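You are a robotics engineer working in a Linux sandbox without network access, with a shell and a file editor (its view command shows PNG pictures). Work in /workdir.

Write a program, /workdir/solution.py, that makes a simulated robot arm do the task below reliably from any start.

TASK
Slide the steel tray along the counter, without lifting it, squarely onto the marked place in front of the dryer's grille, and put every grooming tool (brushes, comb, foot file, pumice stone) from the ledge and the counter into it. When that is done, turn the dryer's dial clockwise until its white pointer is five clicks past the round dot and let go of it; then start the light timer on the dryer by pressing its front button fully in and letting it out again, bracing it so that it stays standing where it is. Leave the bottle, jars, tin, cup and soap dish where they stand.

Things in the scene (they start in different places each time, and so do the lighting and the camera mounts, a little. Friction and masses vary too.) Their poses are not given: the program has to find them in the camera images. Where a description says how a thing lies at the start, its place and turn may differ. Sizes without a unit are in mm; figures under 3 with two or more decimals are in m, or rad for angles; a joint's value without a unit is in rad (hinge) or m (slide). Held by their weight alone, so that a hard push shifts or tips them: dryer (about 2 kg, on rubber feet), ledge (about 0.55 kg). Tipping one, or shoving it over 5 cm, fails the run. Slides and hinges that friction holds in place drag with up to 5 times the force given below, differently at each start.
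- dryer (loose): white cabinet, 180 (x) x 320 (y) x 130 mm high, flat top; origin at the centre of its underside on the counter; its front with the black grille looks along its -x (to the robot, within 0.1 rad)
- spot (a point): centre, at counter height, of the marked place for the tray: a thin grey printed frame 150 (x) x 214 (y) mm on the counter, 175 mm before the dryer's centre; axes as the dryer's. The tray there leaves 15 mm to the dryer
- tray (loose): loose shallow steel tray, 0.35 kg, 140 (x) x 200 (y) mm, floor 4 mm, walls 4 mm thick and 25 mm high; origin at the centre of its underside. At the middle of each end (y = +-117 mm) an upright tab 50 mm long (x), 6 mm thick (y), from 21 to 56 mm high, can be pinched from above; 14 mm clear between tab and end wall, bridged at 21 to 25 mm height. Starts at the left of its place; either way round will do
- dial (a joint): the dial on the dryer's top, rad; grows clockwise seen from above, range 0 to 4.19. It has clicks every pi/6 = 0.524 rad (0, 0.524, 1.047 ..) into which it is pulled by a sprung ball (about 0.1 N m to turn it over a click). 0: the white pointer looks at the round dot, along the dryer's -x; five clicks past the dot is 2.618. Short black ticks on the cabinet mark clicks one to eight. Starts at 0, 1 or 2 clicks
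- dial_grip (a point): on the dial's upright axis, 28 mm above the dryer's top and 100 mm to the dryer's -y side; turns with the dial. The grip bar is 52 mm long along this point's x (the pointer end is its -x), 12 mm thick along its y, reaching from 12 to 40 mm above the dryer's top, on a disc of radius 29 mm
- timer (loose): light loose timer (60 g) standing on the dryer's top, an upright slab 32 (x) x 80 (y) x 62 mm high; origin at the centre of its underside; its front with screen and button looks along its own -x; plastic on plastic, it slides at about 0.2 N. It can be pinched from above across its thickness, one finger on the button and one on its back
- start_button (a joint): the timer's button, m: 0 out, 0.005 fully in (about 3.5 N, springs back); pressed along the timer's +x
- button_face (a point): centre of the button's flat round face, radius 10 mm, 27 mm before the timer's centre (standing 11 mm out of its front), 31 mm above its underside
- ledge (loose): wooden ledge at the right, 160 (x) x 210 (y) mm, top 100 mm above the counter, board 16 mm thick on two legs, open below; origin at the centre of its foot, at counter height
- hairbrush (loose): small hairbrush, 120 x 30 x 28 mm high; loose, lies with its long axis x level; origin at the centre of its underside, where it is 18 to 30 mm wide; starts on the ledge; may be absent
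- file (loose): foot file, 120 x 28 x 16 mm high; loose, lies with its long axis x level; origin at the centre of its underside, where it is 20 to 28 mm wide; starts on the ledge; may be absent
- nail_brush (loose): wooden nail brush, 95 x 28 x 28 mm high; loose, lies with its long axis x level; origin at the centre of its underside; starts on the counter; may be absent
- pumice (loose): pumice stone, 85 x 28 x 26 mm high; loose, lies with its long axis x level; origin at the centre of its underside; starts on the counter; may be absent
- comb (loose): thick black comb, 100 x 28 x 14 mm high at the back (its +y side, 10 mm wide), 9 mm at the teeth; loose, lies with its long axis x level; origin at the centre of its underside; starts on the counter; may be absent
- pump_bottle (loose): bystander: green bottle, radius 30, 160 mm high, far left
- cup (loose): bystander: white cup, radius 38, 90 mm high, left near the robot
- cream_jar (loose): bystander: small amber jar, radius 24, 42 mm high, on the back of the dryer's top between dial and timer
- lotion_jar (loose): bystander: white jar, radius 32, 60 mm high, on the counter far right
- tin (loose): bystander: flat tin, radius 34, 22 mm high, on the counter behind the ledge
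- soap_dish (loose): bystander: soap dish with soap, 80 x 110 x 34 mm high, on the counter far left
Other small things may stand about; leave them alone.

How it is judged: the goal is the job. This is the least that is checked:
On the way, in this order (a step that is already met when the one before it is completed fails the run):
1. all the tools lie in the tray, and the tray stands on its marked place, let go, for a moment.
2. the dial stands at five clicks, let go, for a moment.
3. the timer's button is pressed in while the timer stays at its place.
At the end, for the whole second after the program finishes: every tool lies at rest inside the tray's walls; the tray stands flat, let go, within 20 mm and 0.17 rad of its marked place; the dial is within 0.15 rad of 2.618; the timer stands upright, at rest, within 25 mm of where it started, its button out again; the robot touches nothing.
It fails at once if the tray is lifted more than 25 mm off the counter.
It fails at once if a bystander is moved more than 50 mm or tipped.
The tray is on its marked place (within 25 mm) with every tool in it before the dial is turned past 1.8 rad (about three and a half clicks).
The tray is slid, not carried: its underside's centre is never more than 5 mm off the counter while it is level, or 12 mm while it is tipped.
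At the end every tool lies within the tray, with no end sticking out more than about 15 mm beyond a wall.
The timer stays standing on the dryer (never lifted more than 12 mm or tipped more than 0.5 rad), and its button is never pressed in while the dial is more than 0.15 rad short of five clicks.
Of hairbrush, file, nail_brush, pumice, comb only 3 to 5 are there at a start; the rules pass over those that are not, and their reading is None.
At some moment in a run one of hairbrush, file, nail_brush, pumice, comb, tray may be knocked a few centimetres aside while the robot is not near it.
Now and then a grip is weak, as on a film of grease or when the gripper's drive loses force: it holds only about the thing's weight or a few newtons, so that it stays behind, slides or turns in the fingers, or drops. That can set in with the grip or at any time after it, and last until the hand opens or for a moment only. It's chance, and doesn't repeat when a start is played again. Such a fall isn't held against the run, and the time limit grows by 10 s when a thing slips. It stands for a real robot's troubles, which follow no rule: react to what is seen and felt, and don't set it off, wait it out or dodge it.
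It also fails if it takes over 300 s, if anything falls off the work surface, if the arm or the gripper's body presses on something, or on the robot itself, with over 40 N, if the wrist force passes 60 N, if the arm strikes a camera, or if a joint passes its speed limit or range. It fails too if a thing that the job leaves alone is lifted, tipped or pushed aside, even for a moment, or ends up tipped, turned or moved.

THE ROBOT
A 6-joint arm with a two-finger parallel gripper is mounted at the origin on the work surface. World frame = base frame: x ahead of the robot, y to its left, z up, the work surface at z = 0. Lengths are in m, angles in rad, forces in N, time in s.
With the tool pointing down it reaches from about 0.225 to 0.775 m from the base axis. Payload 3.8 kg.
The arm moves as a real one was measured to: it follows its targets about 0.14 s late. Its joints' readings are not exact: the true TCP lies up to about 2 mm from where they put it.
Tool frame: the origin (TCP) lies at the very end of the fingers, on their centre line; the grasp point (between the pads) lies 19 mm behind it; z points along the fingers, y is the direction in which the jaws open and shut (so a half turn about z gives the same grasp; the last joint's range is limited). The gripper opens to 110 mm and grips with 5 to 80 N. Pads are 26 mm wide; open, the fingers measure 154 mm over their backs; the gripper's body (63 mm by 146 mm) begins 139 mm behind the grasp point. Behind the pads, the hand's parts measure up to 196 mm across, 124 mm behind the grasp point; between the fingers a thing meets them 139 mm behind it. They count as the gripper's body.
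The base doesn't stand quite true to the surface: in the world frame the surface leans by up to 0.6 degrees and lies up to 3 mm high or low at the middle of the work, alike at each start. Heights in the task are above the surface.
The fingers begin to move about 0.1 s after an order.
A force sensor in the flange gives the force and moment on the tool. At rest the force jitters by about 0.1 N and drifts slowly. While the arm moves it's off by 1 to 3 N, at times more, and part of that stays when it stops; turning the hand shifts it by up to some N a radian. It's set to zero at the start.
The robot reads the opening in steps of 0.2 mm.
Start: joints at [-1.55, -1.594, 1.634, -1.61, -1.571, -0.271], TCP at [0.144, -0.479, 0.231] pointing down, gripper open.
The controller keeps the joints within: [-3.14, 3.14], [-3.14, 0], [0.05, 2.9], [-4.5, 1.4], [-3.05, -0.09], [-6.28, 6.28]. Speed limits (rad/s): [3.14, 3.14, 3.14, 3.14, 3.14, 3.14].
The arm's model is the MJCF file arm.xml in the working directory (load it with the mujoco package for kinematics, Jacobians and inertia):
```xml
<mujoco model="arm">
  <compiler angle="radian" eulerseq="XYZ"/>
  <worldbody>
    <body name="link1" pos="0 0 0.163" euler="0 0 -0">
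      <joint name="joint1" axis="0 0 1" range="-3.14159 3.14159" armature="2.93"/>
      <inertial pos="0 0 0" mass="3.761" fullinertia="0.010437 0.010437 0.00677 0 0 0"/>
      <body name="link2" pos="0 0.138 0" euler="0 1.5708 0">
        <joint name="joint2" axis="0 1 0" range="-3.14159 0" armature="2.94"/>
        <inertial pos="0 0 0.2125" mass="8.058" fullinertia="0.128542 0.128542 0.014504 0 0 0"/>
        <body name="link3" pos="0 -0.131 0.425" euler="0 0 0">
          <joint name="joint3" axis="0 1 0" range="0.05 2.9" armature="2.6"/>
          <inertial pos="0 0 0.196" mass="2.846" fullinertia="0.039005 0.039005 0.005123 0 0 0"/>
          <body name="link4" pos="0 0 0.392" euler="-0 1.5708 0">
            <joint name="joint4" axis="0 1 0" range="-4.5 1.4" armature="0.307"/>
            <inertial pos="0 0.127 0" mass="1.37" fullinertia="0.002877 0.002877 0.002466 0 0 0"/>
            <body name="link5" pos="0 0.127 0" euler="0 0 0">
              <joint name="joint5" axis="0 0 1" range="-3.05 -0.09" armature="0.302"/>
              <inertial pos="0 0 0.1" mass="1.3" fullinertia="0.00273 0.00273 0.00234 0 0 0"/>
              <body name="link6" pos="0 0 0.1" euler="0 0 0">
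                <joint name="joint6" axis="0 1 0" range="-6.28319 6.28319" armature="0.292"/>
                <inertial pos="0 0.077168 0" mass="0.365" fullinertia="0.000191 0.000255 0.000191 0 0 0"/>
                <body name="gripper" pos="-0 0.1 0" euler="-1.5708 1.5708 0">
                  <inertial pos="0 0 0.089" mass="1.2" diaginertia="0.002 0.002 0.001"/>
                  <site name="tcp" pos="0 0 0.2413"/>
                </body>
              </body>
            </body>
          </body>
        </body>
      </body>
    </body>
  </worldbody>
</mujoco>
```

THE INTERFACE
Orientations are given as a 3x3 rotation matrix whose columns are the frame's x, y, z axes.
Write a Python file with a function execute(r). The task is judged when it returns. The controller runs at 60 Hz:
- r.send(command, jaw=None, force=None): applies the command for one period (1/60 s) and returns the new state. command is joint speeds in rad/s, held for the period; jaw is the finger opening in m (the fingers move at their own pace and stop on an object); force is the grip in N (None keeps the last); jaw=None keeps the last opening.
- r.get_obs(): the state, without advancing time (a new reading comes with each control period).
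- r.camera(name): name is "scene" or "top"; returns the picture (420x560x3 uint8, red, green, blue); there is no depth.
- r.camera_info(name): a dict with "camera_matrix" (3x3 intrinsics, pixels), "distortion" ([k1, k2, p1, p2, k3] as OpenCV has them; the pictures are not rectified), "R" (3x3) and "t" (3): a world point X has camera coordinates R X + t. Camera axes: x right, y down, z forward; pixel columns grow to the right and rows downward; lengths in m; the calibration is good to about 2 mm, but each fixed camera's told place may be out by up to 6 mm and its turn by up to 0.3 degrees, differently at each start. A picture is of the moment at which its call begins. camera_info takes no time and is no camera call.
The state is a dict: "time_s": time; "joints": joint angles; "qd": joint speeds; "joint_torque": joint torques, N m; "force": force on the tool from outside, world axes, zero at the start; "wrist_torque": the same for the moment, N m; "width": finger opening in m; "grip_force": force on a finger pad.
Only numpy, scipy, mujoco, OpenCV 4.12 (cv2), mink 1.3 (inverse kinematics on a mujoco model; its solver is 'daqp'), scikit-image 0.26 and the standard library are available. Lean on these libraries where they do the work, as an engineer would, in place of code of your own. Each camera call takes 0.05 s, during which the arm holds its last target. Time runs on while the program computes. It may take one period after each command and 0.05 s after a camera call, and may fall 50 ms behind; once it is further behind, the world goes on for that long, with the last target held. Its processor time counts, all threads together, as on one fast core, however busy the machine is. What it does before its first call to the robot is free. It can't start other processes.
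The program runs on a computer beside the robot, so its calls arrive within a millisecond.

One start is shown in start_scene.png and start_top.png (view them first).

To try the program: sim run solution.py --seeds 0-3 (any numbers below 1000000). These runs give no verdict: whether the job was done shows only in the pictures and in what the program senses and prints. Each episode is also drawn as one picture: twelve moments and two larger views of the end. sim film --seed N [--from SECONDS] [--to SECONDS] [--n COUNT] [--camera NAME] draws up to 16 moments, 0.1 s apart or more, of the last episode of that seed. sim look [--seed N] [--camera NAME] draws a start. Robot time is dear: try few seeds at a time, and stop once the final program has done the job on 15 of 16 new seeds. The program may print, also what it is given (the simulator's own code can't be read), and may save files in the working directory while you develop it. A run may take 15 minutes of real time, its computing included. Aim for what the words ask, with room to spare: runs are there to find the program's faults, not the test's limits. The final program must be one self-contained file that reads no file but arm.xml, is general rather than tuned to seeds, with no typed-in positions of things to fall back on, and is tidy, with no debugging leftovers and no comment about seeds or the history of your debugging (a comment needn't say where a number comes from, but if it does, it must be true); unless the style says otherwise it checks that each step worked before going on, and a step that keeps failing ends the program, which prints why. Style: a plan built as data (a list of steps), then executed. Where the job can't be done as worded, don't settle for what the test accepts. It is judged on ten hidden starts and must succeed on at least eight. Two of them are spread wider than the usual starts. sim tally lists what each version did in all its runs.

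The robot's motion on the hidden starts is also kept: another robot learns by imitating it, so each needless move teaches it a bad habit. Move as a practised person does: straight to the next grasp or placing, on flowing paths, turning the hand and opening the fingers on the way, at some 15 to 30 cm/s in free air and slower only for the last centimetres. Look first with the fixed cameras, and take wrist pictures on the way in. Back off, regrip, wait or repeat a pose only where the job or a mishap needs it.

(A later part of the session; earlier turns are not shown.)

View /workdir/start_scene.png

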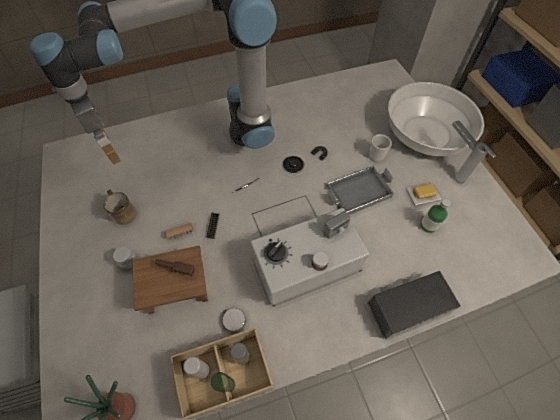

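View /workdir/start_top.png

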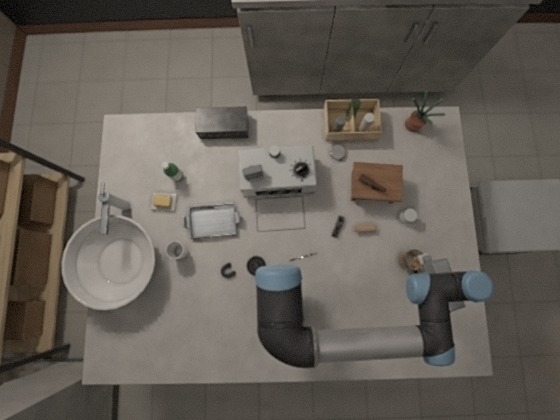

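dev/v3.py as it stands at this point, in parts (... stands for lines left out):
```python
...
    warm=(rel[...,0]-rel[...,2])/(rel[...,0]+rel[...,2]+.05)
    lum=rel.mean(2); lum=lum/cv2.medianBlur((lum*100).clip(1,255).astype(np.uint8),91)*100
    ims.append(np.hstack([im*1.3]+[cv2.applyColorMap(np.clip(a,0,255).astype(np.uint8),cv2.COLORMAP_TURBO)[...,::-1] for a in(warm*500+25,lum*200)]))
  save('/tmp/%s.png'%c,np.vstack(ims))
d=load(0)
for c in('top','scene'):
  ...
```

```bash
cd /workdir; export OPENBLAS_NUM_THREADS=1 OMP_NUM_THREADS=1; cat > solution.py <<'E'
"""Slide the tray to the dryer, fill it with the grooming tools, set the dial and start the timer.

Every thing is found by fitting a drawing of it to the pictures of the two fixed cameras, which are
first trued against each other and against the robot's fingers. The job is then laid out as a list
of steps (make_plan) and run (execute). Each step checks its result and is tried again if it failed.

Poses are in the counter's frame: the base frame, levelled to the counter. A thing's pose is
(x, y, yaw); the hand's is (x, y, z, yaw, pitch, roll), with the fingers down at zero pitch and roll.
"""
from collections import Counter
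from dataclasses import dataclass, replace
from itertools import product
from typing import Callable

import cv2
import mink
import mujoco
import numpy as np
from scipy.ndimage import gaussian_filter1d
from scipy.optimize import least_squares, minimize
from scipy.spatial.transform import Rotation

cv2.setNumThreads(1)

# ---------------------------------------------------------------------------------- cell and job

DT = 1 / 60
# The counter in the base frame, measured by touch: z = height + slope_x * x + slope_y * y.
COUNTER_HEIGHT, COUNTER_SLOPE_X, COUNTER_SLOPE_Y = -0.0037, 0.005, -0.002
LEVEL_R = Rotation.from_rotvec([COUNTER_SLOPE_Y, -COUNTER_SLOPE_X, 0]).as_matrix()
LEVEL_T = np.array([0, 0, COUNTER_HEIGHT])
REACH = 0.77
WORK_AREA = (0.26, 0.78, -0.7, 0.7)  # x from, x to, y from, y to
CAMERA_BLUR = {"scene": 0.55, "top": 1.0}  # pixels

DRYER_TOP, LEDGE_TOP, TRAY_FLOOR = 0.130, 0.100, 0.004
SPOT_ON_DRYER, DIAL_ON_DRYER = np.array([-0.175, 0, 0]), np.array([-0.022, -0.100, DRYER_TOP])
TRAY_INSIDE = np.array([0.066, 0.096])  # half sizes
TAB_Y, TAB_THICKNESS = 0.117, 0.006
CLICK, TARGET_CLICKS, DIAL_BAR = np.pi / 6, 5, 0.012
TIMER_FREE, TIMER_PRESSED = 0.043, 0.038  # across timer and button, with the button out and in

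# A finger's thickness at several heights above its tip (the last is its mount), and half its width.
FINGER_HEIGHTS = np.array([0, 0.020, 0.038, 0.085, 0.122, 0.147])
FINGER_THICKNESS = np.array([0.003, 0.013, 0.022, 0.036, 0.039, 0.043])
FINGER_HALF_WIDTH = 0.013

CRUISE, CREEP, SLIDE_SPEED, ACCELERATION = 0.29, 0.045, 0.16, 0.9
TURN_RADIUS = 0.17  # a turn of the hand counts as travel on this radius
BUMP_FORCE, TOUCH_FORCE = 18.0, 7.0
TOOL_GRIP, TRAY_GRIP, DIAL_GRIP, BUTTON_GRIP = 25.0, 40.0, 20.0, 12.0
TRIES = 5


class StepFailed(Exception):
    """A step did not have the effect it should have had; first_do lists steps to be redone."""

    def __init__(self, reason, first_do=()):
        super().__init__(reason)
        self.first_do = list(first_do)


# ---------------------------------------------------------------------------------------- shapes

E
python - <<'E'
s=open('dev/p1.py').read()
def part(a,b): i=s.index(a); return s[i:s.index(b,i)]
def cut(s,a,b,new): i=s.index(a); j=s.index(b,i) if b else len(s); return s[:i]+new+s[j:]
body=part("def rot(","# ------------------------------------------------------------------------------------- the scene")
body=cut(body,"# A finger's thickness","@dataclass\nclass Thing","\n")
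body=cut(body,"# Where a fit also","\n@dataclass\nclass Thing",'''TOOLS = ("file", "hairbrush", "comb", "pumice", "nail_brush")  # in the order in which they are taken
# Where a fit starts from, for things whose rough pose can be off or the wrong way round.
STARTS = {
    "file": [(0, 0, 0), (0, 0, np.pi)],
    "hairbrush": list(product((-0.005, 0.005), (-0.012, -0.006, 0, 0.006, 0.012),
                              np.add.outer((0, np.pi), (-0.2, -0.07, 0.07, 0.2)).ravel())),
    "pumice": list(product((0,), (-0.007, 0, 0.007), (-0.1, 0.1))),
}
# Room to leave round a thing beyond its shape, for the error in where it was seen.
DOUBT = {"lotion_jar": 0.007, "cup": 0.008, "pump_bottle": 0.01, "soap_dish": 0.006,
         "cream_jar": 0.002, "ledge": 0.002, "dryer": 0.002, "timer": 0.002}

''')
body=body.replace('''        return [corners[span] for span in self.shape.spans]
''','''        return [corners[span] for span in self.shape.spans]

    def outside(self, points):
        """How far points lie outside the rectangle that bounds the thing, seen from above."""
        return (np.abs(self.to_local(points)[..., :2]) - self.shape.half).max(-1)

    def distance(self, points):
        """The signed distance of points from the thing."""
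        local, low, high = self.to_local(points)[..., None, :], self.shape.low, self.shape.high
        gaps = np.maximum(low - local, local - high)
        if not self.shape.period:
            radial = np.hypot(local[..., 0], local[..., 1]) - high[:, 0]
            gaps = np.stack([radial, gaps[..., 2]], -1)
        return (np.linalg.norm(np.maximum(gaps, 0), axis=-1) + np.minimum(gaps.max(-1), 0)).min(-1)

    def offset_from(self, other):
        """(distance, angle) between this pose and another's, either way round."""
        return (np.linalg.norm(self.pose[:2] - other.pose[:2]),
                abs(wrap(self.pose[2] - other.pose[2], np.pi)))
''')
body=cut(body,"    def locate(","\ndef fill_hull","")
body=body.replace("    return residuals(x)\n","    residuals(x)\n")
body=body.replace("box(-60, 0, -9, 9, 13, 27), box(0, 60, -15, 15, 0, 28)","box(-60, 0, -9, 9, 12, 25), box(0, 60, -15, 15, 0, 27)")
body=body.replace('''    def hidden(self, things):
        return grow(self.mask([hull for thing in things for hull in thing.hulls()]), 1) | self.arm
''','''    def hidden(self, things):
        return grow(self.mask([hull for thing in things for hull in thing.hulls()]), 1) | self.arm
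''')
body=body.replace('''    def mask(self, hulls):
        mask = np.zeros((420, 560), np.uint8)
        for hull in hulls:
            fill_hull(mask, self.camera.project(hull), 1)
        return mask

''','').replace('''

def fill_hull(''','''
    def mask(self, hulls):
        """The pixels covered by the convex hulls of some sets of points."""
        mask = np.zeros((420, 560), np.uint8)
        for hull in hulls:
            fill_hull(mask, self.project(hull), 1)
        return mask


def fill_hull(''').replace("self.mask(arm_hulls)","camera.mask(arm_hulls)").replace("grow(self.mask([hull for thing in things for hull in thing.hulls()]), 1) | self.arm","grow(self.camera.mask([h for thing in things for h in thing.hulls()]), 1) | self.arm").replace("view.mask(","view.camera.mask(")
open('solution.py','a').write(body)
E
cat >> solution.py <<'E'
# ------------------------------------------------------------------------------------- the scene

def area_round(point, reach):
    return point[0] - reach, point[0] + reach, point[1] - reach, point[1] + reach


def has_tool_colours(result):
    light, warm = result.colours.mean(1), warmth(result.colours)
    return {
        "file": light[0] > 1.2 * light[-1] and warm.max() < 0.08,
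        "hairbrush": light.max() < 0.75 and warm.min() > 0.05,
        "comb": light[0] < 0.55 and warm[0] < 0.08,
        "nail_brush": light[0] > 0.5 and warm[0] > 0.06,
        "pumice": 0.4 < light[0] < 1.0 and warm[0] < 0.06,
    }[result.thing.name]


def is_tool(result):
    """Whether a fit is good enough to prove that a tool is there."""
    least = 0.45 if result.thing.name in ("pumice", "comb") else 0.3
    return result.share > least and result.gain > 400 and has_tool_colours(result)


class Scene:
    """What is known of the things on the counter."""

    def __init__(self):
        self.things = {}
        self.spot = self.light = self.clicks = None

    def __getitem__(self, name):
        return self.things[name]

    @property
    def tools(self):
        return [name for name in TOOLS if name in self.things]

    def others(self, *names):
        return [thing for name, thing in self.things.items() if name not in names]

    def support(self, thing):
        """What a thing stands on; None for the counter."""
        name = {DRYER_TOP: "dryer", LEDGE_TOP: "ledge", TRAY_FLOOR: "tray"}.get(thing.z)
        return self.things.get(name)

    def surroundings(self, thing):
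        """The things that may hide or shade a thing."""
        support = self.support(thing)
        return self.others(thing.name, support and support.name)

    def clear_of(self, names, margin):
        return lambda points: np.all([self[name].outside(points) > margin
                                      for name in names if name in self.things], axis=0)

    def refine(self, thing, views, rounds=4, starts=None):
        return fit(thing, views, self.light, self.surroundings(thing), self.support(thing), rounds,
                   starts or [(0, 0, 0)])

    def in_tray(self, name, overhang=0.008):
        if name not in self.things or self[name].z != TRAY_FLOOR:
            return False
        corners = self["tray"].to_local(self[name].to_world(self[name].shape.corners))
        return bool(np.all(np.abs(corners[:, :2]) < TRAY_INSIDE + 0.004 + overhang))

    def tray_on_spot(self):
        distance, angle = self["tray"].offset_from(self.spot)
        return distance < 0.009 and angle < 0.07

    def move_tray(self, pose):
        """Note a new pose of the tray; the tools in it go along."""
        old, new = self["tray"], replace(self["tray"], pose=np.array(pose))
        turn = wrap(new.pose[2] - old.pose[2], np.pi)
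        new.pose[2] = old.pose[2] + turn
        for tool in (self[name] for name in self.tools if self[name].z == TRAY_FLOOR):
            tool.pose = np.r_[new.to_world(old.to_local(tool.origin))[:2], tool.pose[2] + turn]
        self.things["tray"] = new

    # The first look

    def survey(self, views, hand):
        """Find everything, from one pair of views. hand: the fingers' place, turn and opening."""
        self.find_fixtures(views, hand)
        dryer, ledge = self["dryer"], self["ledge"]
        for name in ("timer", "cream_jar"):
            free = self.clear_of(["dial", "timer"], 0.015)
            self.add(name, views, area_round(dryer.pose, 0.17), DRYER_TOP, 3,
                     lambda points: free(points) & (dryer.outside(points) < -0.01))
        self.face_timer(views)
        x0, x1, y0, y1 = WORK_AREA
        left = (x0, x1, self.spot.pose[1] + 0.08, y1)
        for name, area in (("tray", left), ("pump_bottle", left), ("soap_dish", left),
                           ("cup", (x0 - 0.08, *left[1:]))):
            self.add(name, views, area, 0.0, 1, self.clear_of(list(self.things), 0.02))
        for name in ("file", "hairbrush", "comb", "nail_brush", "lotion_jar", "pumice"):
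            if name == "lotion_jar":
                self.add(name, views, (x0 + 0.05, x1 - 0.1, y0, ledge.pose[1]), 0.0, 3,
                         self.clear_of(list(self.things), 0.025))
                continue
            level = LEDGE_TOP if name in ("file", "hairbrush") else 0.0
            area = (x0, x1, y0 + 0.1, self["soap_dish"].pose[1])
            found = self.find_tool(name, views, [level], area, is_tool)
            if found:
                self.things[name] = found

    def find_fixtures(self, views, hand):
        """Find the dial, the marked place, the dryer and the ledge, truing the cameras on them."""
        scene, top = views
        x0, x1, y0, _ = WORK_AREA
        dial = candidates("dial", [top], (0.45, x1, -0.35, 0.2), DRYER_TOP)[0][1]
        guesses = [np.r_[(dial.origin + rot(yaw) @ (SPOT_ON_DRYER - DIAL_ON_DRYER))[:2], yaw]
                   for yaw in np.arange(-0.2, 0.2, 0.015)]
        self.set_spot(fit_marked_place(top, guesses, []))
        ledge = candidates("ledge", views, (x0, x1, y0, self.spot.pose[1] - 0.15), 0.0)[0][1]
        dryer = self["dryer"]
        self.light = find_light(views, [dryer, ledge])
        dial = self.read_dial(self.refine(dial, [top], 2).thing, [top])[1]

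        def landmarks(view):
            frame = Thing("tray", fit_marked_place(view, [self.spot.pose], [dryer]))
            return [frame.to_world([-0.075, -0.107, 0]), frame.to_world([-0.075, 0, 0]),
                    self.refine(dial, [view], 5).thing.to_world([0, 0, 0.02]),
                    self.refine(ledge, [view]).thing.to_world([0, 0, LEDGE_TOP])]

        fingers = sight_fingers(scene, *hand)
        true_cameras([scene.camera, top.camera], np.stack([landmarks(v) for v in views], axis=1),
                     [(scene.camera, *fingers)] if fingers else [])
        self.set_spot(fit_marked_place(top, [self.spot.pose], [dryer]))
        self.things["ledge"] = self.refine(ledge, views, 3).thing
        self.light = find_light(views, self.others())
        self.clicks, self.things["dial"] = self.read_dial(self.refine(dial, views).thing, views)

    def set_spot(self, pose):
        self.spot = Thing("tray", pose)
        self.things["dryer"] = Thing("dryer", np.r_[self.spot.to_world(-SPOT_ON_DRYER)[:2], pose[2]])

    def add(self, name, views, area, z, tries, allowed):
        """Find a thing that is sure to be there."""
        others = self.surroundings(Thing(name, np.zeros(3), z))
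        fits = [self.refine(thing, views, 1)
                for _, thing in candidates(name, views, area, z, others, tries, allowed)]
        if not any(fits):
            raise StepFailed(f"the {name} cannot be seen")
        best = max(filter(None, fits), key=lambda result: result.share).thing
        self.things[name] = self.refine(best, views, 4 if name in ("timer", "tray") else 1).thing

    def face_timer(self, views):
        """Turn the timer's pose so that its front is the side on which the pale button shows."""
        def button_contrast(timer):
            total = 0
            for view, point in product(views, ([-0.022, 0, 0.04], [-0.026, 0, 0.033])):
                towards_eye = timer.to_local(view.camera.eye) - point
                if timer.distance(timer.to_world(point + towards_eye * 0.025 / towards_eye[2])) > 0.002 \
                        and towards_eye[0] / towards_eye[2] < 0.3:
                    row = timer.to_world(np.add(point, [[[0, y, 0] for y in (-0.022, 0, 0.022)]]))
                    left, button, right = sample(view.rgb, view.camera.project(row))[0].mean(-1)
                    total += max(button - max(left, right), 0.5 * (min(left, right) - button), 0)
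            return total

        options = [replace(self["timer"], pose=self["timer"].pose + [0, 0, k]) for k in (0, np.pi)]
        self.dbg = [button_contrast(o) for o in options]
        self.things["timer"] = self.refine(max(options, key=button_contrast), views, 2).thing

    def read_dial(self, dial, views):
        """(clicks, dial): the click at which the white pointer stands; None if it is hidden."""
        options = [replace(dial, pose=np.r_[dial.pose[:2], self.spot.pose[2] - clicks * CLICK])
                   for clicks in range(9)]
        pointer = np.array([[(x, 0, 0.04) for x in np.linspace(-0.021, -0.009, 4)]])
        points = np.vstack([option.to_world(pointer) for option in options])
        on_disc = np.vstack([option.to_world(pointer * [0.5, 1, 1]) for option in options])
        views = [v for v in views if not sample(v.arm, v.camera.project(points)).any()]
        if not views:
            return None, dial
        whiteness = sum(sample(v.rgb, v.camera.project(p)).mean(-1).min(1)
                        for v in views for p in (points, on_disc))
        clicks = int(whiteness.argmax())
        return clicks, options[clicks]

    def find_tool(self, name, views, levels, area, accept):
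        """The best acceptable fit of a tool on some levels (heights of supports), or None."""
        rough = []
        for z in levels:
            probe = Thing(name, np.zeros(3), z)
            support, others = self.support(probe), self.surroundings(probe)
            if support:
                where = area_round(support.pose, support.shape.radius)
                allowed = lambda points: support.outside(points) < 0
            else:
                free = self.clear_of([t.name for t in others if t.name != "ledge"], 0.005)
                where = area
                allowed = lambda points: free(points) & (np.linalg.norm(points, axis=-1) < REACH)
            rough += candidates(name, views, where, z, others, 5, allowed, apart=0.06)
        best = None
        for score, thing in sorted(rough, key=lambda option: -option[0])[:5]:
            if score < 0.3 or (best and best.share > 0.5):
                break
            result = self.refine(thing, views, 0)
            if result and result.gain > 100:
                result = self.refine(thing, views, 2, STARTS.get(name))
            if result and result.gain > 250:
                result = self.refine(result.thing, views, 3, STARTS.get(name) if result.share < 0.45 else None)
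            if result and accept(result) and (not best or result.gain > best.gain):
                best = result
        return best and best.thing

    # Later looks

    def seems_moved(self, name, views):
        """A quick test whether a thing has left its place; False if the views do not show it."""
        thing = self[name]
        result = self.refine(thing, views, 1)
        if not result or result.visible < 0.45:
            return False
        least = 0.1 if name == "tray" or thing.z == TRAY_FLOOR else 0.25
        return result.share < least or result.thing.offset_from(thing)[0] > 0.0055

    def find_tray(self, views):
        """Look for the tray near where it was; whether it is seen well."""
        tray = self["tray"]
        others = [thing for thing in self.others("tray") if thing.z != TRAY_FLOOR]
        rough = candidates("tray", views, area_round(tray.pose, 0.09), 0.0, others, 2)
        fits = []
        for thing in [tray] + [thing for _, thing in rough]:
            self.move_tray(thing.pose)
            fits.append(self.refine(self["tray"], views, 3))
        best = max(filter(None, fits), key=lambda result: result.share, default=None)
        found = best is not None and best.share > 0.15 and best.visible > 0.45
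        distance, angle = best.thing.offset_from(tray) if found else (0, 0)
        self.move_tray(best.thing.pose if distance > 0.006 or angle > 0.05 else tray.pose)
        return found

    def find_again(self, name, views, near, reach, strict=True):
        """Look for a tool, which may lie on its side, near a point; whether it was found."""
        def accept(result):
            return (np.linalg.norm(result.thing.pose[:2] - near[:2]) < reach * 1.4
                    and result.visible > 0.55 and result.share > 0.25 and result.gain > 250
                    and (has_tool_colours(result) or not strict))

        decks = {LEDGE_TOP: "ledge", TRAY_FLOOR: "tray", DRYER_TOP: "dryer"}
        levels = [0.0] + [z for z, deck in decks.items()
                          if self[deck].outside(np.r_[near[:2], 0]) < reach
                          and (deck != "dryer" or not strict)]
        found = self.find_tool(name, views, levels, area_round(near, reach), accept)
        if found:
            self.things[name] = found
        return bool(found)


# --------------------------------------------------------------------------------------- the arm

def hand_pose(position, yaw, pitch=0.0, roll=0.0):
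    return np.r_[position, yaw, pitch, roll]


def hand_rotation(pose):
    return Rotation.from_euler("ZYX", pose[..., 3:]).as_matrix() * [1, -1, -1]


def path_lengths(path):
    steps = np.diff(path, axis=0) * [1, 1, 1, *[TURN_RADIUS] * 3]
    return np.r_[0, np.cumsum(np.linalg.norm(steps, axis=1))]


def resample(path, along, at):
    return np.array([np.interp(at, along, column) for column in path.T]).T


def timed(path, speed, creep):
    """A path as one pose per control period, slow in its last `creep` metres."""
    along = path_lengths(path)
    if along[-1] < 1e-4:
        return path[-1:]
    s = np.linspace(0, along[-1], max(int(along[-1] / 0.001), 8))
    ds = s[1]
    bend = np.linalg.norm(np.gradient(np.gradient(
        gaussian_filter1d(resample(path, along, s)[:, :3], 3, axis=0, mode="nearest"),
        ds, axis=0), ds, axis=0), axis=1)
    bend[:12] = bend[-12:] = 0
    limit = np.minimum(np.where(s > s[-1] - creep, CREEP, speed) ** 2, 1.5 * ACCELERATION / (bend + 1e-6))
    limit[[0, -1]] = 0
    gain = 2 * ACCELERATION * s
    v = np.sqrt(np.minimum(np.minimum.accumulate(limit - gain) + gain,
                           np.minimum.accumulate((limit + gain)[::-1])[::-1] - gain).clip(0))
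    t = np.r_[0, np.cumsum(2 * ds / (v[1:] + v[:-1]))]
    progress = np.interp(np.arange(-2 * DT, t[-1] + 3 * DT, DT), t, s)
    progress = gaussian_filter1d(progress, 2, mode="nearest")
    progress = (progress - progress[0]) / (progress[-1] - progress[0]) * s[-1]
    return resample(path, along, progress[1:])


class Arm:
    """The robot, commanded by hand poses."""
    BALL = np.array([d / np.linalg.norm(d) for d in product((-1, 0, 1), repeat=3) if any(d)])

    def __init__(self, robot):
        self.robot = robot
        self.model = mujoco.MjModel.from_xml_path("arm.xml")
        self.model.body_pos[1] = LEVEL_R.T @ (self.model.body_pos[1] - LEVEL_T)
        self.model.body_quat[1] = mink.SO3.from_matrix(LEVEL_R.T).wxyz
        self.target, self.probe = mink.Configuration(self.model), mink.Configuration(self.model)
        self.task = mink.FrameTask("tcp", "site", position_cost=1.0, orientation_cost=0.3)
        self.limits = [mink.ConfigurationLimit(self.model)]
        self.state = robot.get_obs()
        self.target.update(self.state["joints"])
        position, R, self.jaw = self.hand()
        self.pose = np.r_[position, Rotation.from_matrix(R * [1, -1, -1]).as_euler("ZYX")]
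        self.grip = TOOL_GRIP

    @property
    def width(self):
        return self.state["width"]

    def hand(self, joints=None):
        """Where the hand is by the joints' readings: position, rotation and opening."""
        self.probe.update(self.state["joints"] if joints is None else joints)
        data = self.probe.data
        return data.site_xpos[0].copy(), data.site_xmat[0].reshape(3, 3).copy(), self.width

    def hulls(self, joints=None):
        """Convex pieces that enclose the arm and the hand."""
        hulls = [hull.mean(0) + (hull - hull.mean(0)) * 1.15 for hull in hand_hulls(*self.hand(joints))]
        links, turns = self.probe.data.xpos, self.probe.data.xmat
        elbow = links[2] + 0.425 * turns[2].reshape(3, 3)[:, 2]
        chain = [*links[:3], elbow, *links[3:]]
        radii = (0.085, 0.085, 0.08, 0.08, 0.07, 0.07, 0.065, 0.055)
        return hulls + [np.vstack([a + radius * self.BALL, b + radius * self.BALL])
                        for a, b, radius in zip(chain, chain[1:], radii)]

    def solve(self, configuration, pose, rounds):
        self.task.set_target(mink.SE3.from_rotation_and_translation(
            mink.SO3.from_matrix(hand_rotation(pose)), pose[:3]))
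        for _ in range(rounds):
            speeds = mink.solve_ik(configuration, [self.task], DT, "daqp", 1e-6, limits=self.limits)
            configuration.integrate_inplace(speeds / max(1, np.abs(speeds).max() * DT / 0.4), DT)
        return configuration.q

    def joints_for(self, pose):
        self.probe.update(self.target.q)
        return self.solve(self.probe, pose, 8)

    def step(self, pose=None):
        """Send the hand towards a pose for one period."""
        self.pose = self.pose if pose is None else np.array(pose)
        before = self.target.q
        speeds = (self.solve(self.target, self.pose, 1) - before) / DT
        speeds /= max(1, np.abs(speeds).max() / 2.7)
        self.target.update(before + speeds * DT)
        self.state = self.robot.send(speeds, jaw=self.jaw, force=self.grip)

    def wait(self, seconds, until=lambda: False):
        for _ in range(round(seconds / DT)):
            if until():
                break
            self.step()

    def follow(self, path, speed=CRUISE, creep=0.0, watch=None):
        """Follow a path of hand poses; True if it ended early by touching something.

        watch is called with the length still to go; if it raises, the hand is stopped first.
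        """
        poses = timed(path, speed, creep)
        left = path_lengths(poses)[-1] - path_lengths(poses)
        bump = max(BUMP_FORCE, np.linalg.norm(self.state["force"]) + TOUCH_FORCE)
        calm = None
        for i, pose in enumerate(poses):
            self.step(pose)
            force = self.state["force"]
            if calm is None and left[i] < creep:
                calm = force
            if np.linalg.norm(force) > bump or (calm is not None and force[2] - calm[2] > TOUCH_FORCE):
                self.recoil(poses[max(i - 9, 0)], force)
                return True
            try:
                if watch:
                    watch(left[i])
            except StepFailed:
                for pose in resample(poses, np.arange(len(poses)), i + np.cumsum(np.linspace(1, 0, 14))):
                    self.step(pose)
                raise
        return False

    def recoil(self, pose, force):
        """Take the target back to where the lagging hand is, and a little away from the contact."""
        goal = np.r_[self.hand()[0] + 0.0015 * force / np.linalg.norm(force), pose[3:]]
        for _ in range(3):
            self.step(goal)
        self.wait(0.15)

    def start_closing(self, grip):
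        self.jaw, self.grip = 0.0, grip
        self.step()

    def wait_for_grip(self, each_period=None):
        """Wait until the fingers have stopped closing."""
        widths = []
        while len(widths) < 60:
            widths.append(self.width)
            pressing = self.state["grip_force"] > 0.7 * self.grip or len(widths) > 30
            if pressing and len(widths) > 3 and abs(widths[-4] - widths[-1]) < 0.0003:
                break
            self.step(each_period() if each_period else None)

    def move_fingers(self, width, speed):
        """Take the fingers gently from where they are to an opening."""
        for self.jaw in np.linspace(self.width, width, int(abs(width - self.width) / speed / DT) + 2):
            self.step()

    def let_go(self, gap):
        """Open the fingers by a gap."""
        self.jaw = min(self.width + gap, 0.11)
        self.wait(0.6, until=lambda: self.width > self.jaw - gap / 2 and self.state["grip_force"] < 1)


# -------------------------------------------------------------------------------------- planning

def hand_points(width, spacing):
    """Points on the fingers and the body, in the frame of the hand."""
    heights = np.r_[np.arange(0, 0.147, spacing), 0.147]
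    backs = np.interp(heights, FINGER_HEIGHTS, FINGER_THICKNESS)
    across = (-1, 0, 1) if spacing < 0.015 else (-1, 1)
    finger = np.array([(k * FINGER_HALF_WIDTH, width / 2 + y, -h) for h, back in zip(heights, backs)
                       for k in across for y in ((0, back) if h < 0.07 else (back,))])
    body = list(product((-0.032, 0.032), np.linspace(-0.073, 0.073, 5), (-0.158,)))
    return np.vstack([finger, finger * [1, -1, 1], body])


def body_points(shape):
    """Points on the long edges of a thing, in its own frame."""
    return np.vstack([list(product(np.linspace(low[0], high[0], 5), (low[1], high[1]), (low[2], high[2])))
                      for low, high in zip(shape.low, shape.high)])


def placed(poses, points):
    """Points of the hand's frame in the world, for each of some hand poses."""
    poses = np.atleast_2d(poses)
    return points @ hand_rotation(poses).transpose(0, 2, 1) + poses[:, None, :3]


def clearance(points, things, most=0.03):
    """For each set of points (one set per row), the room to the nearest thing, up to `most`."""
    room = np.full(len(points), most)
    for thing in things:
        doubt = DOUBT.get(thing.name, 0)
        near = points[..., 2] < thing.z + thing.shape.height + most + doubt
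        near &= ((points[..., :2] - thing.pose[:2]) ** 2).sum(-1) < (thing.shape.radius + most + doubt) ** 2
        if near.any():
            np.minimum.at(room, np.nonzero(near)[0], thing.distance(points[near]) - doubt)
    return room


def nearest_yaw(yaw, now):
    """Of the hand's yaws that give the same grasp, the nearest one that the wrist has room for."""
    options = yaw % np.pi + np.pi * np.arange(3)
    options = options[(options > 0.6) & (options < 6.6)]
    return options[np.abs(options - now).argmin()]


def curve(start, goal, height, lead_out, lead_in, aside):
    """A path that leaves along the fingers, arcs over at a height and comes in along the fingers."""
    out = start[:3] - lead_out * hand_rotation(start)[:, 2]
    into = goal[:3] - lead_in * hand_rotation(goal)[:, 2]
    over = [p + (p - end[:3]) * (height - p[2]) / (p - end[:3])[2] for p, end in ((out, start), (into, goal))]
    middle = (over[0] + over[1]) / 2 + aside
    u = np.linspace(0, 1, 14)[:, None]
    rise, fall = (over[0] + middle) / 2, (over[1] + middle) / 2
    arc = np.vstack([((1 - u) ** 2 * a + 2 * u * (1 - u) * b + u ** 2 * c)[1:] for a, b, c in
                     ((out, over[0], rise), (rise, middle, fall), (fall, over[1], into))])
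    arc = np.vstack([out, arc])
    share = np.r_[0, np.cumsum(np.linalg.norm(np.diff(arc, axis=0), axis=1))][:, None]
    share /= share[-1]
    angles = start[3:] + (goal[3:] - start[3:]) * share ** 2 * (3 - 2 * share)
    return np.vstack([start, np.hstack([arc, angles]), goal])


def route(start, goal, points, obstacles, lead_out, lead_in):
    """The shortest of a family of arcs that keeps points of the hand clear of the obstacles."""
    lowest = max(start[2] + lead_out, goal[2] + lead_in) + 0.02
    line = goal[:3] - start[:3]
    across = np.array([-line[1], line[0], 0]) / (np.linalg.norm(line[:2]) + 1e-6)
    across *= -np.sign(across @ (start[:3] + goal[:3]))  # towards the robot
    paths = [curve(start, goal, lowest + rise, lead_out + out, lead_in + into, aside * across)
             for rise in (0, 0.025, 0.055, 0.09, 0.13, 0.18) for aside in (0, 0.06, 0.13)
             for out, into in ((0, 0), (0.6 * rise, 0), (0, 0.6 * rise), (0.6 * rise, 0.6 * rise))[:4 if rise else 1]]
    best, best_cost = None, np.inf
    for length, path in sorted(((path_lengths(p)[-1], p) for p in paths), key=lambda pair: pair[0]):
        if length > best_cost:
            break
        along = path_lengths(path)
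        s = np.linspace(min(lead_out, 0.03), length - lead_in, 26)
        wanted = np.minimum(0.02, 0.002 + 0.3 * np.minimum(s - s[0], s[-1] - s))
        room = clearance(placed(resample(path, along, s), points), obstacles, 0.02)
        cost = length + 4 * np.maximum(wanted - room, 0).sum() + 100 * np.maximum(-room, 0).sum()
        if cost < best_cost:
            best, best_cost = path, cost
    return best


@dataclass
class Grasp:
    """A pinch across a tool."""
    pose: np.ndarray  # of the hand
    opening: float
    room: float


def plan_grasp(tool, obstacles, yaw_now):
    """The plainest pinch across a tool that leaves the hand room, or else the roomiest."""
    width, tall = 2 * tool.shape.half[1], tool.shape.height > 0.02
    shifts = {"hairbrush": (0.012, 0.025, 0.04, -0.015, -0.035), "file": (0.008, 0.025, 0.04, -0.015, -0.035)}
    shifts = shifts.get(tool.name, (0, -0.012, 0.012, -0.024, 0.024, -0.032, 0.032))
    tilts = [(0, 0)] + [tilt for a in (0.12, 0.24, 0.36) for s in (-a, a) for tilt in ((s, 0), (0, s))
                        if tall or abs(tilt[1]) < 0.3]
    yaw = nearest_yaw(tool.pose[2], yaw_now)

    def effort(option):
        shift, gap, (pitch, roll) = option
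        return 25 * abs(shift - shifts[0]) + 45 * (0.028 - gap) + 3 * abs(pitch) + 5 * abs(roll)

    best = None
    for shift, gap, (pitch, roll) in sorted(product(shifts, (0.028, 0.018, 0.01), tilts), key=effort):
        opening = width + gap
        lowest_corner = opening / 2 * abs(np.sin(roll)) + FINGER_HALF_WIDTH * abs(np.sin(pitch))
        tips = max(0.009 if tall else 0.003, lowest_corner + 0.002)
        pose = hand_pose(tool.to_world([shift, 0, tips]), yaw, pitch, roll)
        pose[:2] += hand_rotation(pose)[:2, 2] * max(tool.shape.height / 2 - tips, 0)
        room = clearance(placed(pose, hand_points(opening, 0.009)), obstacles)[0]
        merit = min(room, 0.005) - 0.001 * effort((shift, gap, (pitch, roll)))
        if best is None or merit > best[0]:
            best = merit, Grasp(pose, opening, room)
        if room >= 0.005:
            break
    return best[1]


def tray_slots(names):
    """Each tool's place across the tray, from the right. A full tray leaves the fingers least room,
    so there the flat tools, which go in before their neighbours, lie between the tall ones."""
    if len(names) == len(TOOLS):
        names = ("hairbrush", "file", "pumice", "comb", "nail_brush")
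    widths = np.array([2 * SHAPES[name].half[1] for name in names])
    gaps = np.r_[1.25, np.ones(len(names) - 1), 1.25]
    gaps *= (2 * TRAY_INSIDE[1] - widths.sum()) / gaps.sum()
    return dict(zip(names, np.cumsum(gaps[:-1] + widths) - widths / 2 - TRAY_INSIDE[1]))


def plan_slide(scene):
    """The tray's poses on its way to the marked place, keeping off the things that must stay put."""
    start, goal = scene["tray"].pose, scene.spot.pose
    change = np.r_[goal[:2] - start[:2], wrap(goal[2] - start[2], np.pi)]
    rim = rectangle(0.07, 0.1, 12)[0] + [0, 0, 0.012]
    u = np.linspace(0, 1, 40)

    def merit(poses):
        points = np.array([Thing("tray", pose).to_world(rim) for pose in poses[::2]])
        return clearance(points, scene.others("tray", *TOOLS), 0.01).sum()

    sideways = (u, 1 - (1 - u) ** 2, u ** 2, 1 - (1 - u) ** 5, 1 - (1 - u) ** 20)
    return max((start + change * np.c_[k, u, k] for k in sideways), key=merit)


# --------------------------------------------------------------------------------------- the job

class Job:
    """The steps of the job, and what they share: the arm, the cameras and the scene."""

    def __init__(self, robot):
        self.robot, self.arm, self.scene = robot, Arm(robot), Scene()
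        self.cameras = {name: Camera(robot.camera_info(name), blur) for name, blur in CAMERA_BLUR.items()}
        self.lost = {}  # tools whose pose is unknown, with the point near which they must be
        self.tray_doubtful = False
        self.slots = {}

    # Looking

    def look(self, names=("scene", "top"), shots=1, held=()):
        hulls = self.arm.hulls() + list(held)
        pictures = [[self.robot.camera(name) for _ in range(shots)] for name in names]
        return [View(self.cameras[name], np.mean(shot, axis=0, dtype=np.float32), hulls)
                for name, shot in zip(names, pictures)]

    def survey(self):
        self.scene.survey(self.look(shots=2), self.arm.hand())
        if len(self.scene.tools) < 3:
            raise StepFailed(f"at least three tools must be there, but only {self.scene.tools} are seen")
        self.slots = tray_slots(self.scene.tools)

    def shown(self, points, joints=None, things=()):
        """For each camera, the share of some points that neither the arm nor the things hide."""
        hulls = self.arm.hulls(joints) + [hull for thing in things for hull in thing.hulls()]
        return {name: 1 - sample(camera.mask(hulls), camera.project(points[None])).mean()
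                for name, camera in self.cameras.items()}

    def last_glance(self, name, path, held=lambda: ()):
        """A watch for a path, which checks on the way in that a thing has not been knocked aside."""
        thing, along = self.scene[name], path_lengths(path)
        points = thing.to_world(body_points(thing.shape))
        tall = [other for other in self.scene.surroundings(thing)
                if other.z + other.shape.height > thing.z + 0.055]
        plan = []
        for left in (0.09, 0.14, 0.2, 0.28):
            pose = resample(path, along, along[-1] - left - 0.03)
            shown = self.shown(points, self.arm.joints_for(pose), tall)
            if max(shown.values()) > (0.5 if name == "tray" else 0.75):
                plan = [(left, max(shown, key=shown.get))] if left < along[-1] else []
                break

        def watch(left):
            if plan and left < plan[0][0]:
                if self.scene.seems_moved(name, self.look([plan.pop()[1]], held=held())):
                    self.doubt(name)
                    raise StepFailed(f"the {name} seems to have moved")

        return watch

    def doubt(self, name):
        if name == "tray":
            self.tray_doubtful = True
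        else:
            self.lost[name] = self.scene[name].origin

    def stand_back(self, point, reach, held=None):
        """Move the hand, no further than needed, so that the cameras see the place round a point."""
        area = grid(area_round(point, reach), reach / 2.01, point[2]).reshape(-1, 3)
        now, bearing = self.arm.pose, np.arctan2(point[1], point[0])
        options = [hand_pose(rot(bearing + turn) @ [radius, 0, 0] + [0, 0, max(now[2], 0.15) + 0.05], now[3])
                   for turn in (-0.85, -0.6, -0.35, 0.35, 0.6, 0.85) for radius in (0.36, 0.5)
                   if abs(bearing + turn) < 0.9]

        def merit(pose):
            shown = self.shown(area, self.arm.joints_for(pose))
            return shown["top"] + 0.5 * shown["scene"] - np.linalg.norm(pose[:3] - now[:3])

        goal = max([now] + options, key=merit)
        if goal is not now:
            self.travel(goal, self.arm.width, lead_in=0.001, held=held)
            self.arm.wait(0.15)

    def relocate(self, name):
        """Find a lost tool again: from where the hand is if that will do, or else from further back."""
        near = self.lost[name]
        self.scene.things.pop(name, None)
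        if not self.scene.find_again(name, self.look(), near, 0.1):
            self.stand_back(near, 0.12)
            views = self.look(shots=2)
            if self.scene.seems_moved("tray", views):
                self.scene.find_tray(views)
            if not any(self.scene.find_again(name, views, near, reach, strict)
                       for reach, strict in ((0.12, True), (0.25, True), (0.15, False))):
                raise StepFailed(f"the {name} cannot be found")
        del self.lost[name]

    def relocate_tray(self, held=None):
        hulls = lambda: [placed(self.arm.pose, held)[0]] if held is not None else []
        views = self.look(held=hulls())
        if not self.scene.find_tray(views):
            self.stand_back(self.scene["tray"].origin, 0.13, held)
            views = self.look(held=hulls())
            if not self.scene.find_tray(views):
                raise StepFailed("the tray cannot be found")
        self.tray_doubtful = False
        self.check_contents(views)

    def check_tray(self, views):
        """Bring the poses of the tray and of the tools in it up to date, as far as the views allow."""
        if self.scene.seems_moved("tray", views):
            self.tray_doubtful = not self.scene.find_tray(views)
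        if not self.tray_doubtful:
            self.check_contents(views)

    def check_contents(self, views):
        for name in self.scene.tools:
            tool = self.scene[name]
            if tool.z == TRAY_FLOOR and self.scene.seems_moved(name, views):
                self.scene.find_again(name, views, tool.origin, 0.07)

    def undone(self):
        """The steps needed to have all the tools in the tray and the tray on its place."""
        steps = [stow_step(name) for name in self.slots if name in self.lost or not self.scene.in_tray(name)]
        return steps + ([] if self.scene.tray_on_spot() and not self.tray_doubtful else [SLIDE_STEP])

    # Moving

    def plan_travel(self, goal, opening, lead_in, held=None):
        arm = self.arm
        points = hand_points(max(opening, min(arm.width, 0.06)), 0.021)
        if held is not None:
            points = np.vstack([points, held])
        here = placed(arm.pose, points)
        lead_out = next((lead for lead in (0.001, 0.015, 0.025, 0.035) if arm.pose[2] + lead > 0.02 and clearance(
            here + [0, 0, lead], self.scene.others())[0] > (0.004 if lead > 0.01 else 0.02)), 0.05)
        return route(arm.pose, goal, points, self.scene.others(), lead_out, lead_in), lead_out

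    def travel(self, goal, opening, lead_in, creep=0.0, held=None, check=None):
        """Go to a pose in one arc, setting the fingers on the way; True if it ended by a touch.

        held: points of the tool in the hand; check: the thing to glance at on the way in.
        """
        arm = self.arm
        path, lead_out = self.plan_travel(goal, opening, lead_in, held)
        length = path_lengths(path)[-1]
        carried = lambda: [] if held is None else [placed(arm.pose, held)[0] * 1.0]
        glance = self.last_glance(check, path, carried) if check else None

        def watch(left):
            if held is not None and arm.width < 0.006:
                raise StepFailed("the tool slipped out of the fingers")
            if held is None and length - left > min(lead_out + 0.03, length / 2):
                arm.jaw = opening
            if glance:
                glance(left)

        return arm.follow(path, CRUISE, creep, watch)

    def reach(self, goal, opening, lead_in, creep, check):
        """Bring the open fingers round a thing."""
        if self.travel(goal, opening, lead_in, creep, check=check) and \
                np.linalg.norm(self.arm.pose[:3] - goal[:3]) > 0.005:
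            if check:
                self.doubt(check)
            self.rise(0.04)
            raise StepFailed("the hand met something on its way")

    def rise(self, height):
        goal = self.arm.pose - np.r_[height * hand_rotation(self.arm.pose)[:, 2], 0, 0, 0]
        self.arm.follow(np.array([self.arm.pose, goal]))

    # The steps

    def slide_tray(self):
        arm, scene = self.arm, self.scene
        if self.tray_doubtful:
            self.relocate_tray()
        if scene.tray_on_spot():
            return
        poses, opening = plan_slide(scene), 0.04

        def hand_path(side):
            yaw = nearest_yaw(poses[0, 2], arm.pose[3]) - poses[0, 2]
            return np.array([hand_pose(Thing("tray", pose).to_world([0, side * TAB_Y, 0.034]), pose[2] + yaw)
                             for pose in poses])

        def merit(path):
            fixed = [thing for thing in scene.others("tray") if thing.z != TRAY_FLOOR]
            room = clearance(placed(path[::3], hand_points(opening, 0.012)), fixed, 0.008).min()
            return room - 0.005 * np.linalg.norm(path[0, :3] - arm.pose[:3])

        path = max(map(hand_path, (-1, 1)), key=merit)
        self.reach(path[0], opening, 0.03, 0.015, "tray")
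        arm.grip = TRAY_GRIP
        arm.move_fingers(0.0, 0.15)
        arm.wait_for_grip()
        if abs(arm.width - TAB_THICKNESS) > 0.003:
            arm.let_go(0.03)
            self.doubt("tray")
            raise StepFailed("the fingers did not close on the tray's tab")
        blocked = arm.follow(path, SLIDE_SPEED)
        arm.wait(0.1)
        slipped = abs(arm.width - TAB_THICKNESS) > 0.002
        arm.let_go(0.02)
        scene.move_tray(poses[np.linalg.norm(path[:, :3] - arm.pose[:3], axis=1).argmin()])
        self.tray_doubtful = blocked or slipped or scene.seems_moved("tray", self.look())
        if self.tray_doubtful:
            self.relocate_tray()
        if not scene.tray_on_spot():
            raise StepFailed("the tray did not reach its place")

    def stow(self, name):
        """Pick a tool up and lay it in the tray."""
        arm, scene = self.arm, self.scene
        if name in self.lost:
            self.relocate(name)
        if scene.in_tray(name, overhang=0.0) and not self.in_the_way(name):
            return
        tool = scene[name]
        grasp = plan_grasp(tool, scene.others(name), arm.pose[3])
        self.reach(grasp.pose, grasp.opening, 0.03, tool.shape.height - 0.003, name)
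        arm.start_closing(TOOL_GRIP)
        self.check_tray(self.look())
        arm.wait_for_grip()
        try:
            if not 0.008 < arm.width < 2 * tool.shape.half[1] + 0.007:
                raise StepFailed(f"the fingers did not close on the {name}")
            del scene.things[name]
            self.carry_to_tray(tool, grasp)
        except StepFailed:
            scene.things.pop(name, None)
            self.lost[name] = np.r_[arm.hand()[0][:2], tool.z]
            arm.jaw = grasp.opening
            raise

    def in_the_way(self, name):
        """Whether a tool in the tray lies on the slot of one that is still to come."""
        tool, tray = self.scene[name], self.scene["tray"]
        across = (tool.to_world(tool.shape.corners) - tray.origin) @ rot(wrap(tray.pose[2], np.pi))[:, 1]
        return any(across.min() - 0.017 < slot < across.max() + 0.017 for other, slot in self.slots.items()
                   if other != name and not self.scene.in_tray(other))

    def carry_to_tray(self, tool, grasp):
        arm, scene = self.arm, self.scene
        upright = grasp.pose * [1, 1, 1, 1, 1, 0]
        shift, _, tips = tool.to_local(grasp.pose[:3])
        upright[:3] = tool.to_world([shift, 0, tips])
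        held = (tool.to_world(body_points(tool.shape)) - upright[:3]) @ hand_rotation(upright)
        gap = 0.005 if len(self.slots) == len(TOOLS) else 0.008
        for _ in range(TRIES):
            if self.tray_doubtful:
                self.relocate_tray(held)
            laid, goal = self.plan_laying(tool, upright, held, gap)
            try:
                self.travel(goal, arm.width, 0.03, 0.024, held, check="tray")
                break
            except StepFailed:
                if not self.tray_doubtful:
                    raise
        arm.wait(0.08)
        short = np.linalg.norm(arm.pose[:3] - goal[:3])
        if short > 0.05:
            raise StepFailed(f"the {tool.name} met something on its way")
        arm.let_go(gap)
        scene.things[tool.name] = laid
        if short > 0.008:
            raise StepFailed(f"the {tool.name} touched down too early")

    def plan_laying(self, tool, upright, held, gap):
        """(tool, hand pose): the free place in the tray that is nearest the tool's own slot."""
        tray = self.scene["tray"]
        axes, grip = rot(wrap(tray.pose[2], np.pi)), tool.to_local(upright[:3])
        fingers = hand_points(self.arm.width + gap, 0.006)
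        obstacles = [t for t in self.scene.others() if t.name != "tray"]
        walls = replace(tray, z=tray.z - 0.0)
        nearest = nearest_yaw(tray.pose[2], upright[3])
        shifts = sorted(np.arange(-0.078, 0.079, 0.003) - self.slots[tool.name], key=abs)
        options, best = [0.0] + shifts, None
        for yaw, shift in product((nearest, nearest + np.pi * np.sign(np.pi - nearest)), options):
            pose = np.r_[(tray.origin + axes[:, 1] * (self.slots[tool.name] + shift))[:2],
                         tool.pose[2] + yaw - upright[3]]
            laid = Thing(tool.name, pose, TRAY_FLOOR)
            goal = hand_pose(laid.to_world(grip + [0, 0, 0.0015]), yaw, upright[4])
            room = clearance(placed(goal, np.vstack([fingers, held])), obstacles + [walls], 0.005)[0]
            merit = min(room, -0.001) - 0.03 * abs(shift) - 0.003 * (yaw != nearest)
            if best is None or merit > best[0]:
                best = merit, laid, goal
            if room >= -0.001:
                break
        return best[1:]

    def turn_dial(self):
        arm, scene = self.arm, self.scene
        if self.undone():
            raise StepFailed("the tray is not ready", self.undone())
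        if scene.clicks is None:
            self.read_dial()
        if scene.clicks == TARGET_CLICKS:
            return
        dial = scene["dial"]
        goal = hand_pose(dial.origin + [0, 0, 0.017], nearest_yaw(dial.pose[2], arm.pose[3]))
        self.reach(goal, 0.04, 0.03, 0.015, None)
        self.check_tray(self.look())
        if self.undone():
            raise StepFailed("the tray is not ready", self.undone())

        rest, offset = arm.state["force"][:2], np.zeros(6)

        def yielding(pose):
            """The pose, given way sideways so that the hand turns about the dial's own axis."""
            push = arm.state["force"][:2] - rest
            offset[:2] += 0.0006 * DT * push * ramp(np.linalg.norm(push), 0.5, 2.0)
            return pose + offset

        arm.start_closing(8.0)
        arm.wait_for_grip(lambda: yielding(goal))
        arm.grip = DIAL_GRIP
        turned = goal - [0, 0, 0, (TARGET_CLICKS - scene.clicks) * CLICK, 0, 0]
        scene.clicks, holding = None, True
        for pose in [*timed(np.array([goal, turned]), 1.3 * TURN_RADIUS, 0), *[turned] * 9]:
            arm.step(yielding(pose))
            holding = 0.008 < arm.width < DIAL_BAR + 0.009 and np.linalg.norm(arm.state["force"]) < 35
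            if not holding:
                break
        arm.let_go(0.02)
        dial.pose = np.r_[arm.pose[:2], dial.pose[2] + arm.pose[3] - goal[3]]
        if not holding:
            raise StepFailed("the dial did not follow the fingers")

    def read_dial(self):
        """Read the dial's setting, moving the hand out of the way if it hides the pointer."""
        scene = self.scene
        scene.clicks, scene.things["dial"] = scene.read_dial(scene["dial"], self.look())
        if scene.clicks is None:
            self.stand_back(scene["dial"].origin, 0.04)
            scene.clicks, scene.things["dial"] = scene.read_dial(scene["dial"], self.look())
        if scene.clicks is None:
            raise StepFailed("the dial cannot be seen")

    def start_timer(self):
        """Pinch the timer between its button and its back, so that the finger behind braces it."""
        arm, scene = self.arm, self.scene
        timer = scene["timer"]
        yaw = nearest_yaw(timer.pose[2] + np.pi / 2, arm.pose[3])

        def pinch(option):
            opening, along, tips = option
            pose = hand_pose(timer.to_world([(0.032 - TIMER_FREE) / 2, along, tips]), yaw)
            room = clearance(placed(pose, hand_points(opening, 0.006)), scene.others("timer"))[0]
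            return min(room, (opening - TIMER_FREE) / 2) - 0.2 * abs(along) - 0.15 * tips, pose, opening

        _, goal, opening = max(map(pinch, product((0.072, 0.064, 0.058, 0.053), (0, -0.007, 0.007),
                                                  (0.014, 0.021))), key=lambda option: option[0])
        if np.linalg.norm(arm.pose[:3] - goal[:3]) > 0.002:
            self.reach(goal, opening, 0.052, 0.02, None)
        self.read_dial()
        if scene.clicks != TARGET_CLICKS:
            raise StepFailed(f"the dial stands at {scene.clicks} clicks", [DIAL_STEP])
        if np.linalg.norm(arm.pose[:3] - goal[:3]) > 0.002:
            self.reach(goal, opening, 0.052, 0.02, None)
        arm.grip = BUTTON_GRIP
        arm.move_fingers(TIMER_PRESSED - 0.006, 0.07)
        arm.start_closing(BUTTON_GRIP)
        arm.wait_for_grip()
        arm.wait(0.2)
        pinched = arm.width
        arm.move_fingers(opening - 0.004, 0.07)
        arm.wait(0.1)
        if abs(pinched - TIMER_PRESSED) > 0.0009:
            raise StepFailed(f"the button was not pressed home (fingers {pinched * 1000:.1f} mm apart)")

    def withdraw(self):
        """Take the hand away and make sure that all is as it should be."""
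        self.stand_back(self.scene.spot.origin, 0.12)
        views = self.look()
        self.check_tray(views)
        if self.undone():
            raise StepFailed("the tray was disturbed", self.undone())
        result = self.scene.refine(self.scene["timer"], views)
        if result and (result.share < 0.2 or result.thing.offset_from(self.scene["timer"])[0] > 0.02):
            raise StepFailed("the timer no longer stands at its place")


# -------------------------------------------------------------------------------------- the plan

@dataclass(frozen=True)
class Step:
    label: str
    action: Callable
    arguments: tuple = ()


def stow_step(name):
    return Step(f"put the {name} in the tray", Job.stow, (name,))


SLIDE_STEP = Step("slide the tray onto its place", Job.slide_tray)
DIAL_STEP = Step("turn the dial to five clicks", Job.turn_dial)
TIMER_STEP = Step("start the timer", Job.start_timer)
WITHDRAW_STEP = Step("withdraw and check", Job.withdraw)


def make_plan(scene):
    """The job as a list of steps. Tools that lie in the tray's way go in before it is slid."""
    swept = [Thing("tray", pose) for pose in plan_slide(scene)[4::5]]
    first = [name for name in scene.tools
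             if clearance(scene[name].to_world(body_points(scene[name].shape))[None], swept)[0] < 0]
    later = [name for name in scene.tools if name not in first]
    return [*map(stow_step, first), SLIDE_STEP, *map(stow_step, later),
            DIAL_STEP, TIMER_STEP, WITHDRAW_STEP]


def execute(r):
    job = Job(r)
    try:
        job.survey()
    except StepFailed as failure:
        print(f"Giving up before starting: {failure}.")
        return
    plan, failures = make_plan(job.scene), Counter()
    while plan:
        step = plan[0]
        try:
            step.action(job, *step.arguments)
        except StepFailed as failure:
            failures[step] += 1
            print(f"{job.arm.state['time_s']:5.1f} s  could not {step.label}: {failure}")
            if failures[step] >= TRIES:
                print(f"Giving up after {TRIES} tries to {step.label}.")
                return
            plan = failure.first_do + plan
        else:
            print(f"{job.arm.state['time_s']:5.1f} s  done: {step.label}")
            plan.pop(0)
E
cat > dev/t5.py <<'E'
import sys,io,contextlib,glob; sys.path.insert(0,'/workdir')
from solution import *
import solution, pickle, time
from multiprocessing import Pool
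from common import save
class Still:
    def __init__(s,d): s.d=d; s.k=0
    def get_obs(s): return s.d['obs']
    def camera_info(s,c): return s.d[c+'_info']
    def camera(s,c): s.k+=1; return s.d[c][s.k%len(s.d[c])]
def one(f):
    d=pickle.load(open(f,'rb')); J=Job(Still(d)); t=time.process_time(); V=J.look(shots=2); S=J.scene; S.survey(V,J.arm.hand())
    s='%s %.1fs clicks %s timer %s '%(f[-8:-4],time.process_time()-t,S.clicks,np.round(S.dbg,2) if hasattr(S,'dbg') else '')
    for n in S.tools:
        g=plan_grasp(S[n],S.others(n),np.pi); r=S.refine(S[n],V,0)
        s+=' | %s %.2f'%(n[:4],r.share)
        if g.room<.012 or g.opening<.055: s+=' s%.0f o%.0f t%s room %.0f'%(S[n].to_local(g.pose[:3])[0]*1000,g.opening*1000,g.pose[4:],g.room*1000)
    s+=' '+str([p.label[:12] for p in make_plan(S)][0])
    return s,S,V
def crop(S,V,nm,r,sc):
    out=[]
    for v in V:
        c=np.round(v.camera.project(S[nm].origin+[0,0,S[nm].shape.height/2])).astype(int)-r
        a=cv2.resize(v.rgb[max(c[1],0):c[1]+2*r,max(c[0],0):c[0]+2*r]*(300 if nm=='hairbrush' else 190),(2*r*sc,)*2,interpolation=cv2.INTER_CUBIC)
        for t in S.things.values():
            for f in t.shape.tops:
                p=t.to_world(t.shape.corners[t.shape.faces[f]])
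                cv2.polylines(a,[((v.camera.project(p)-c+.5)*sc*16-8).astype(np.int32)],1,(0,0,255),1,8,4)
        out.append(a)
    return np.hstack(out)
if __name__=='__main__':
    R=Pool(4).map(one,sorted(glob.glob(sys.argv[1])))
    for r in R: print(r[0])
    for nm,r,sc in (('timer',25,5),('hairbrush',25,5),('tray',42,3),('lotion_jar',25,4),('pumice',25,5),('dial',15,6),('cup',30,3)):
        ims=[crop(S,V,nm,r,sc) if nm in S.things else np.zeros((2*r*sc,4*r*sc,3)) for _,S,V in R]; ims+=[ims[0]*0]*(-len(ims)%4)
        save('/tmp/%s.png'%nm,np.vstack([np.hstack(ims[i:i+4]) for i in range(0,len(ims),4)]))
E
python dev/t5.py 'data/g*.pkl'
```

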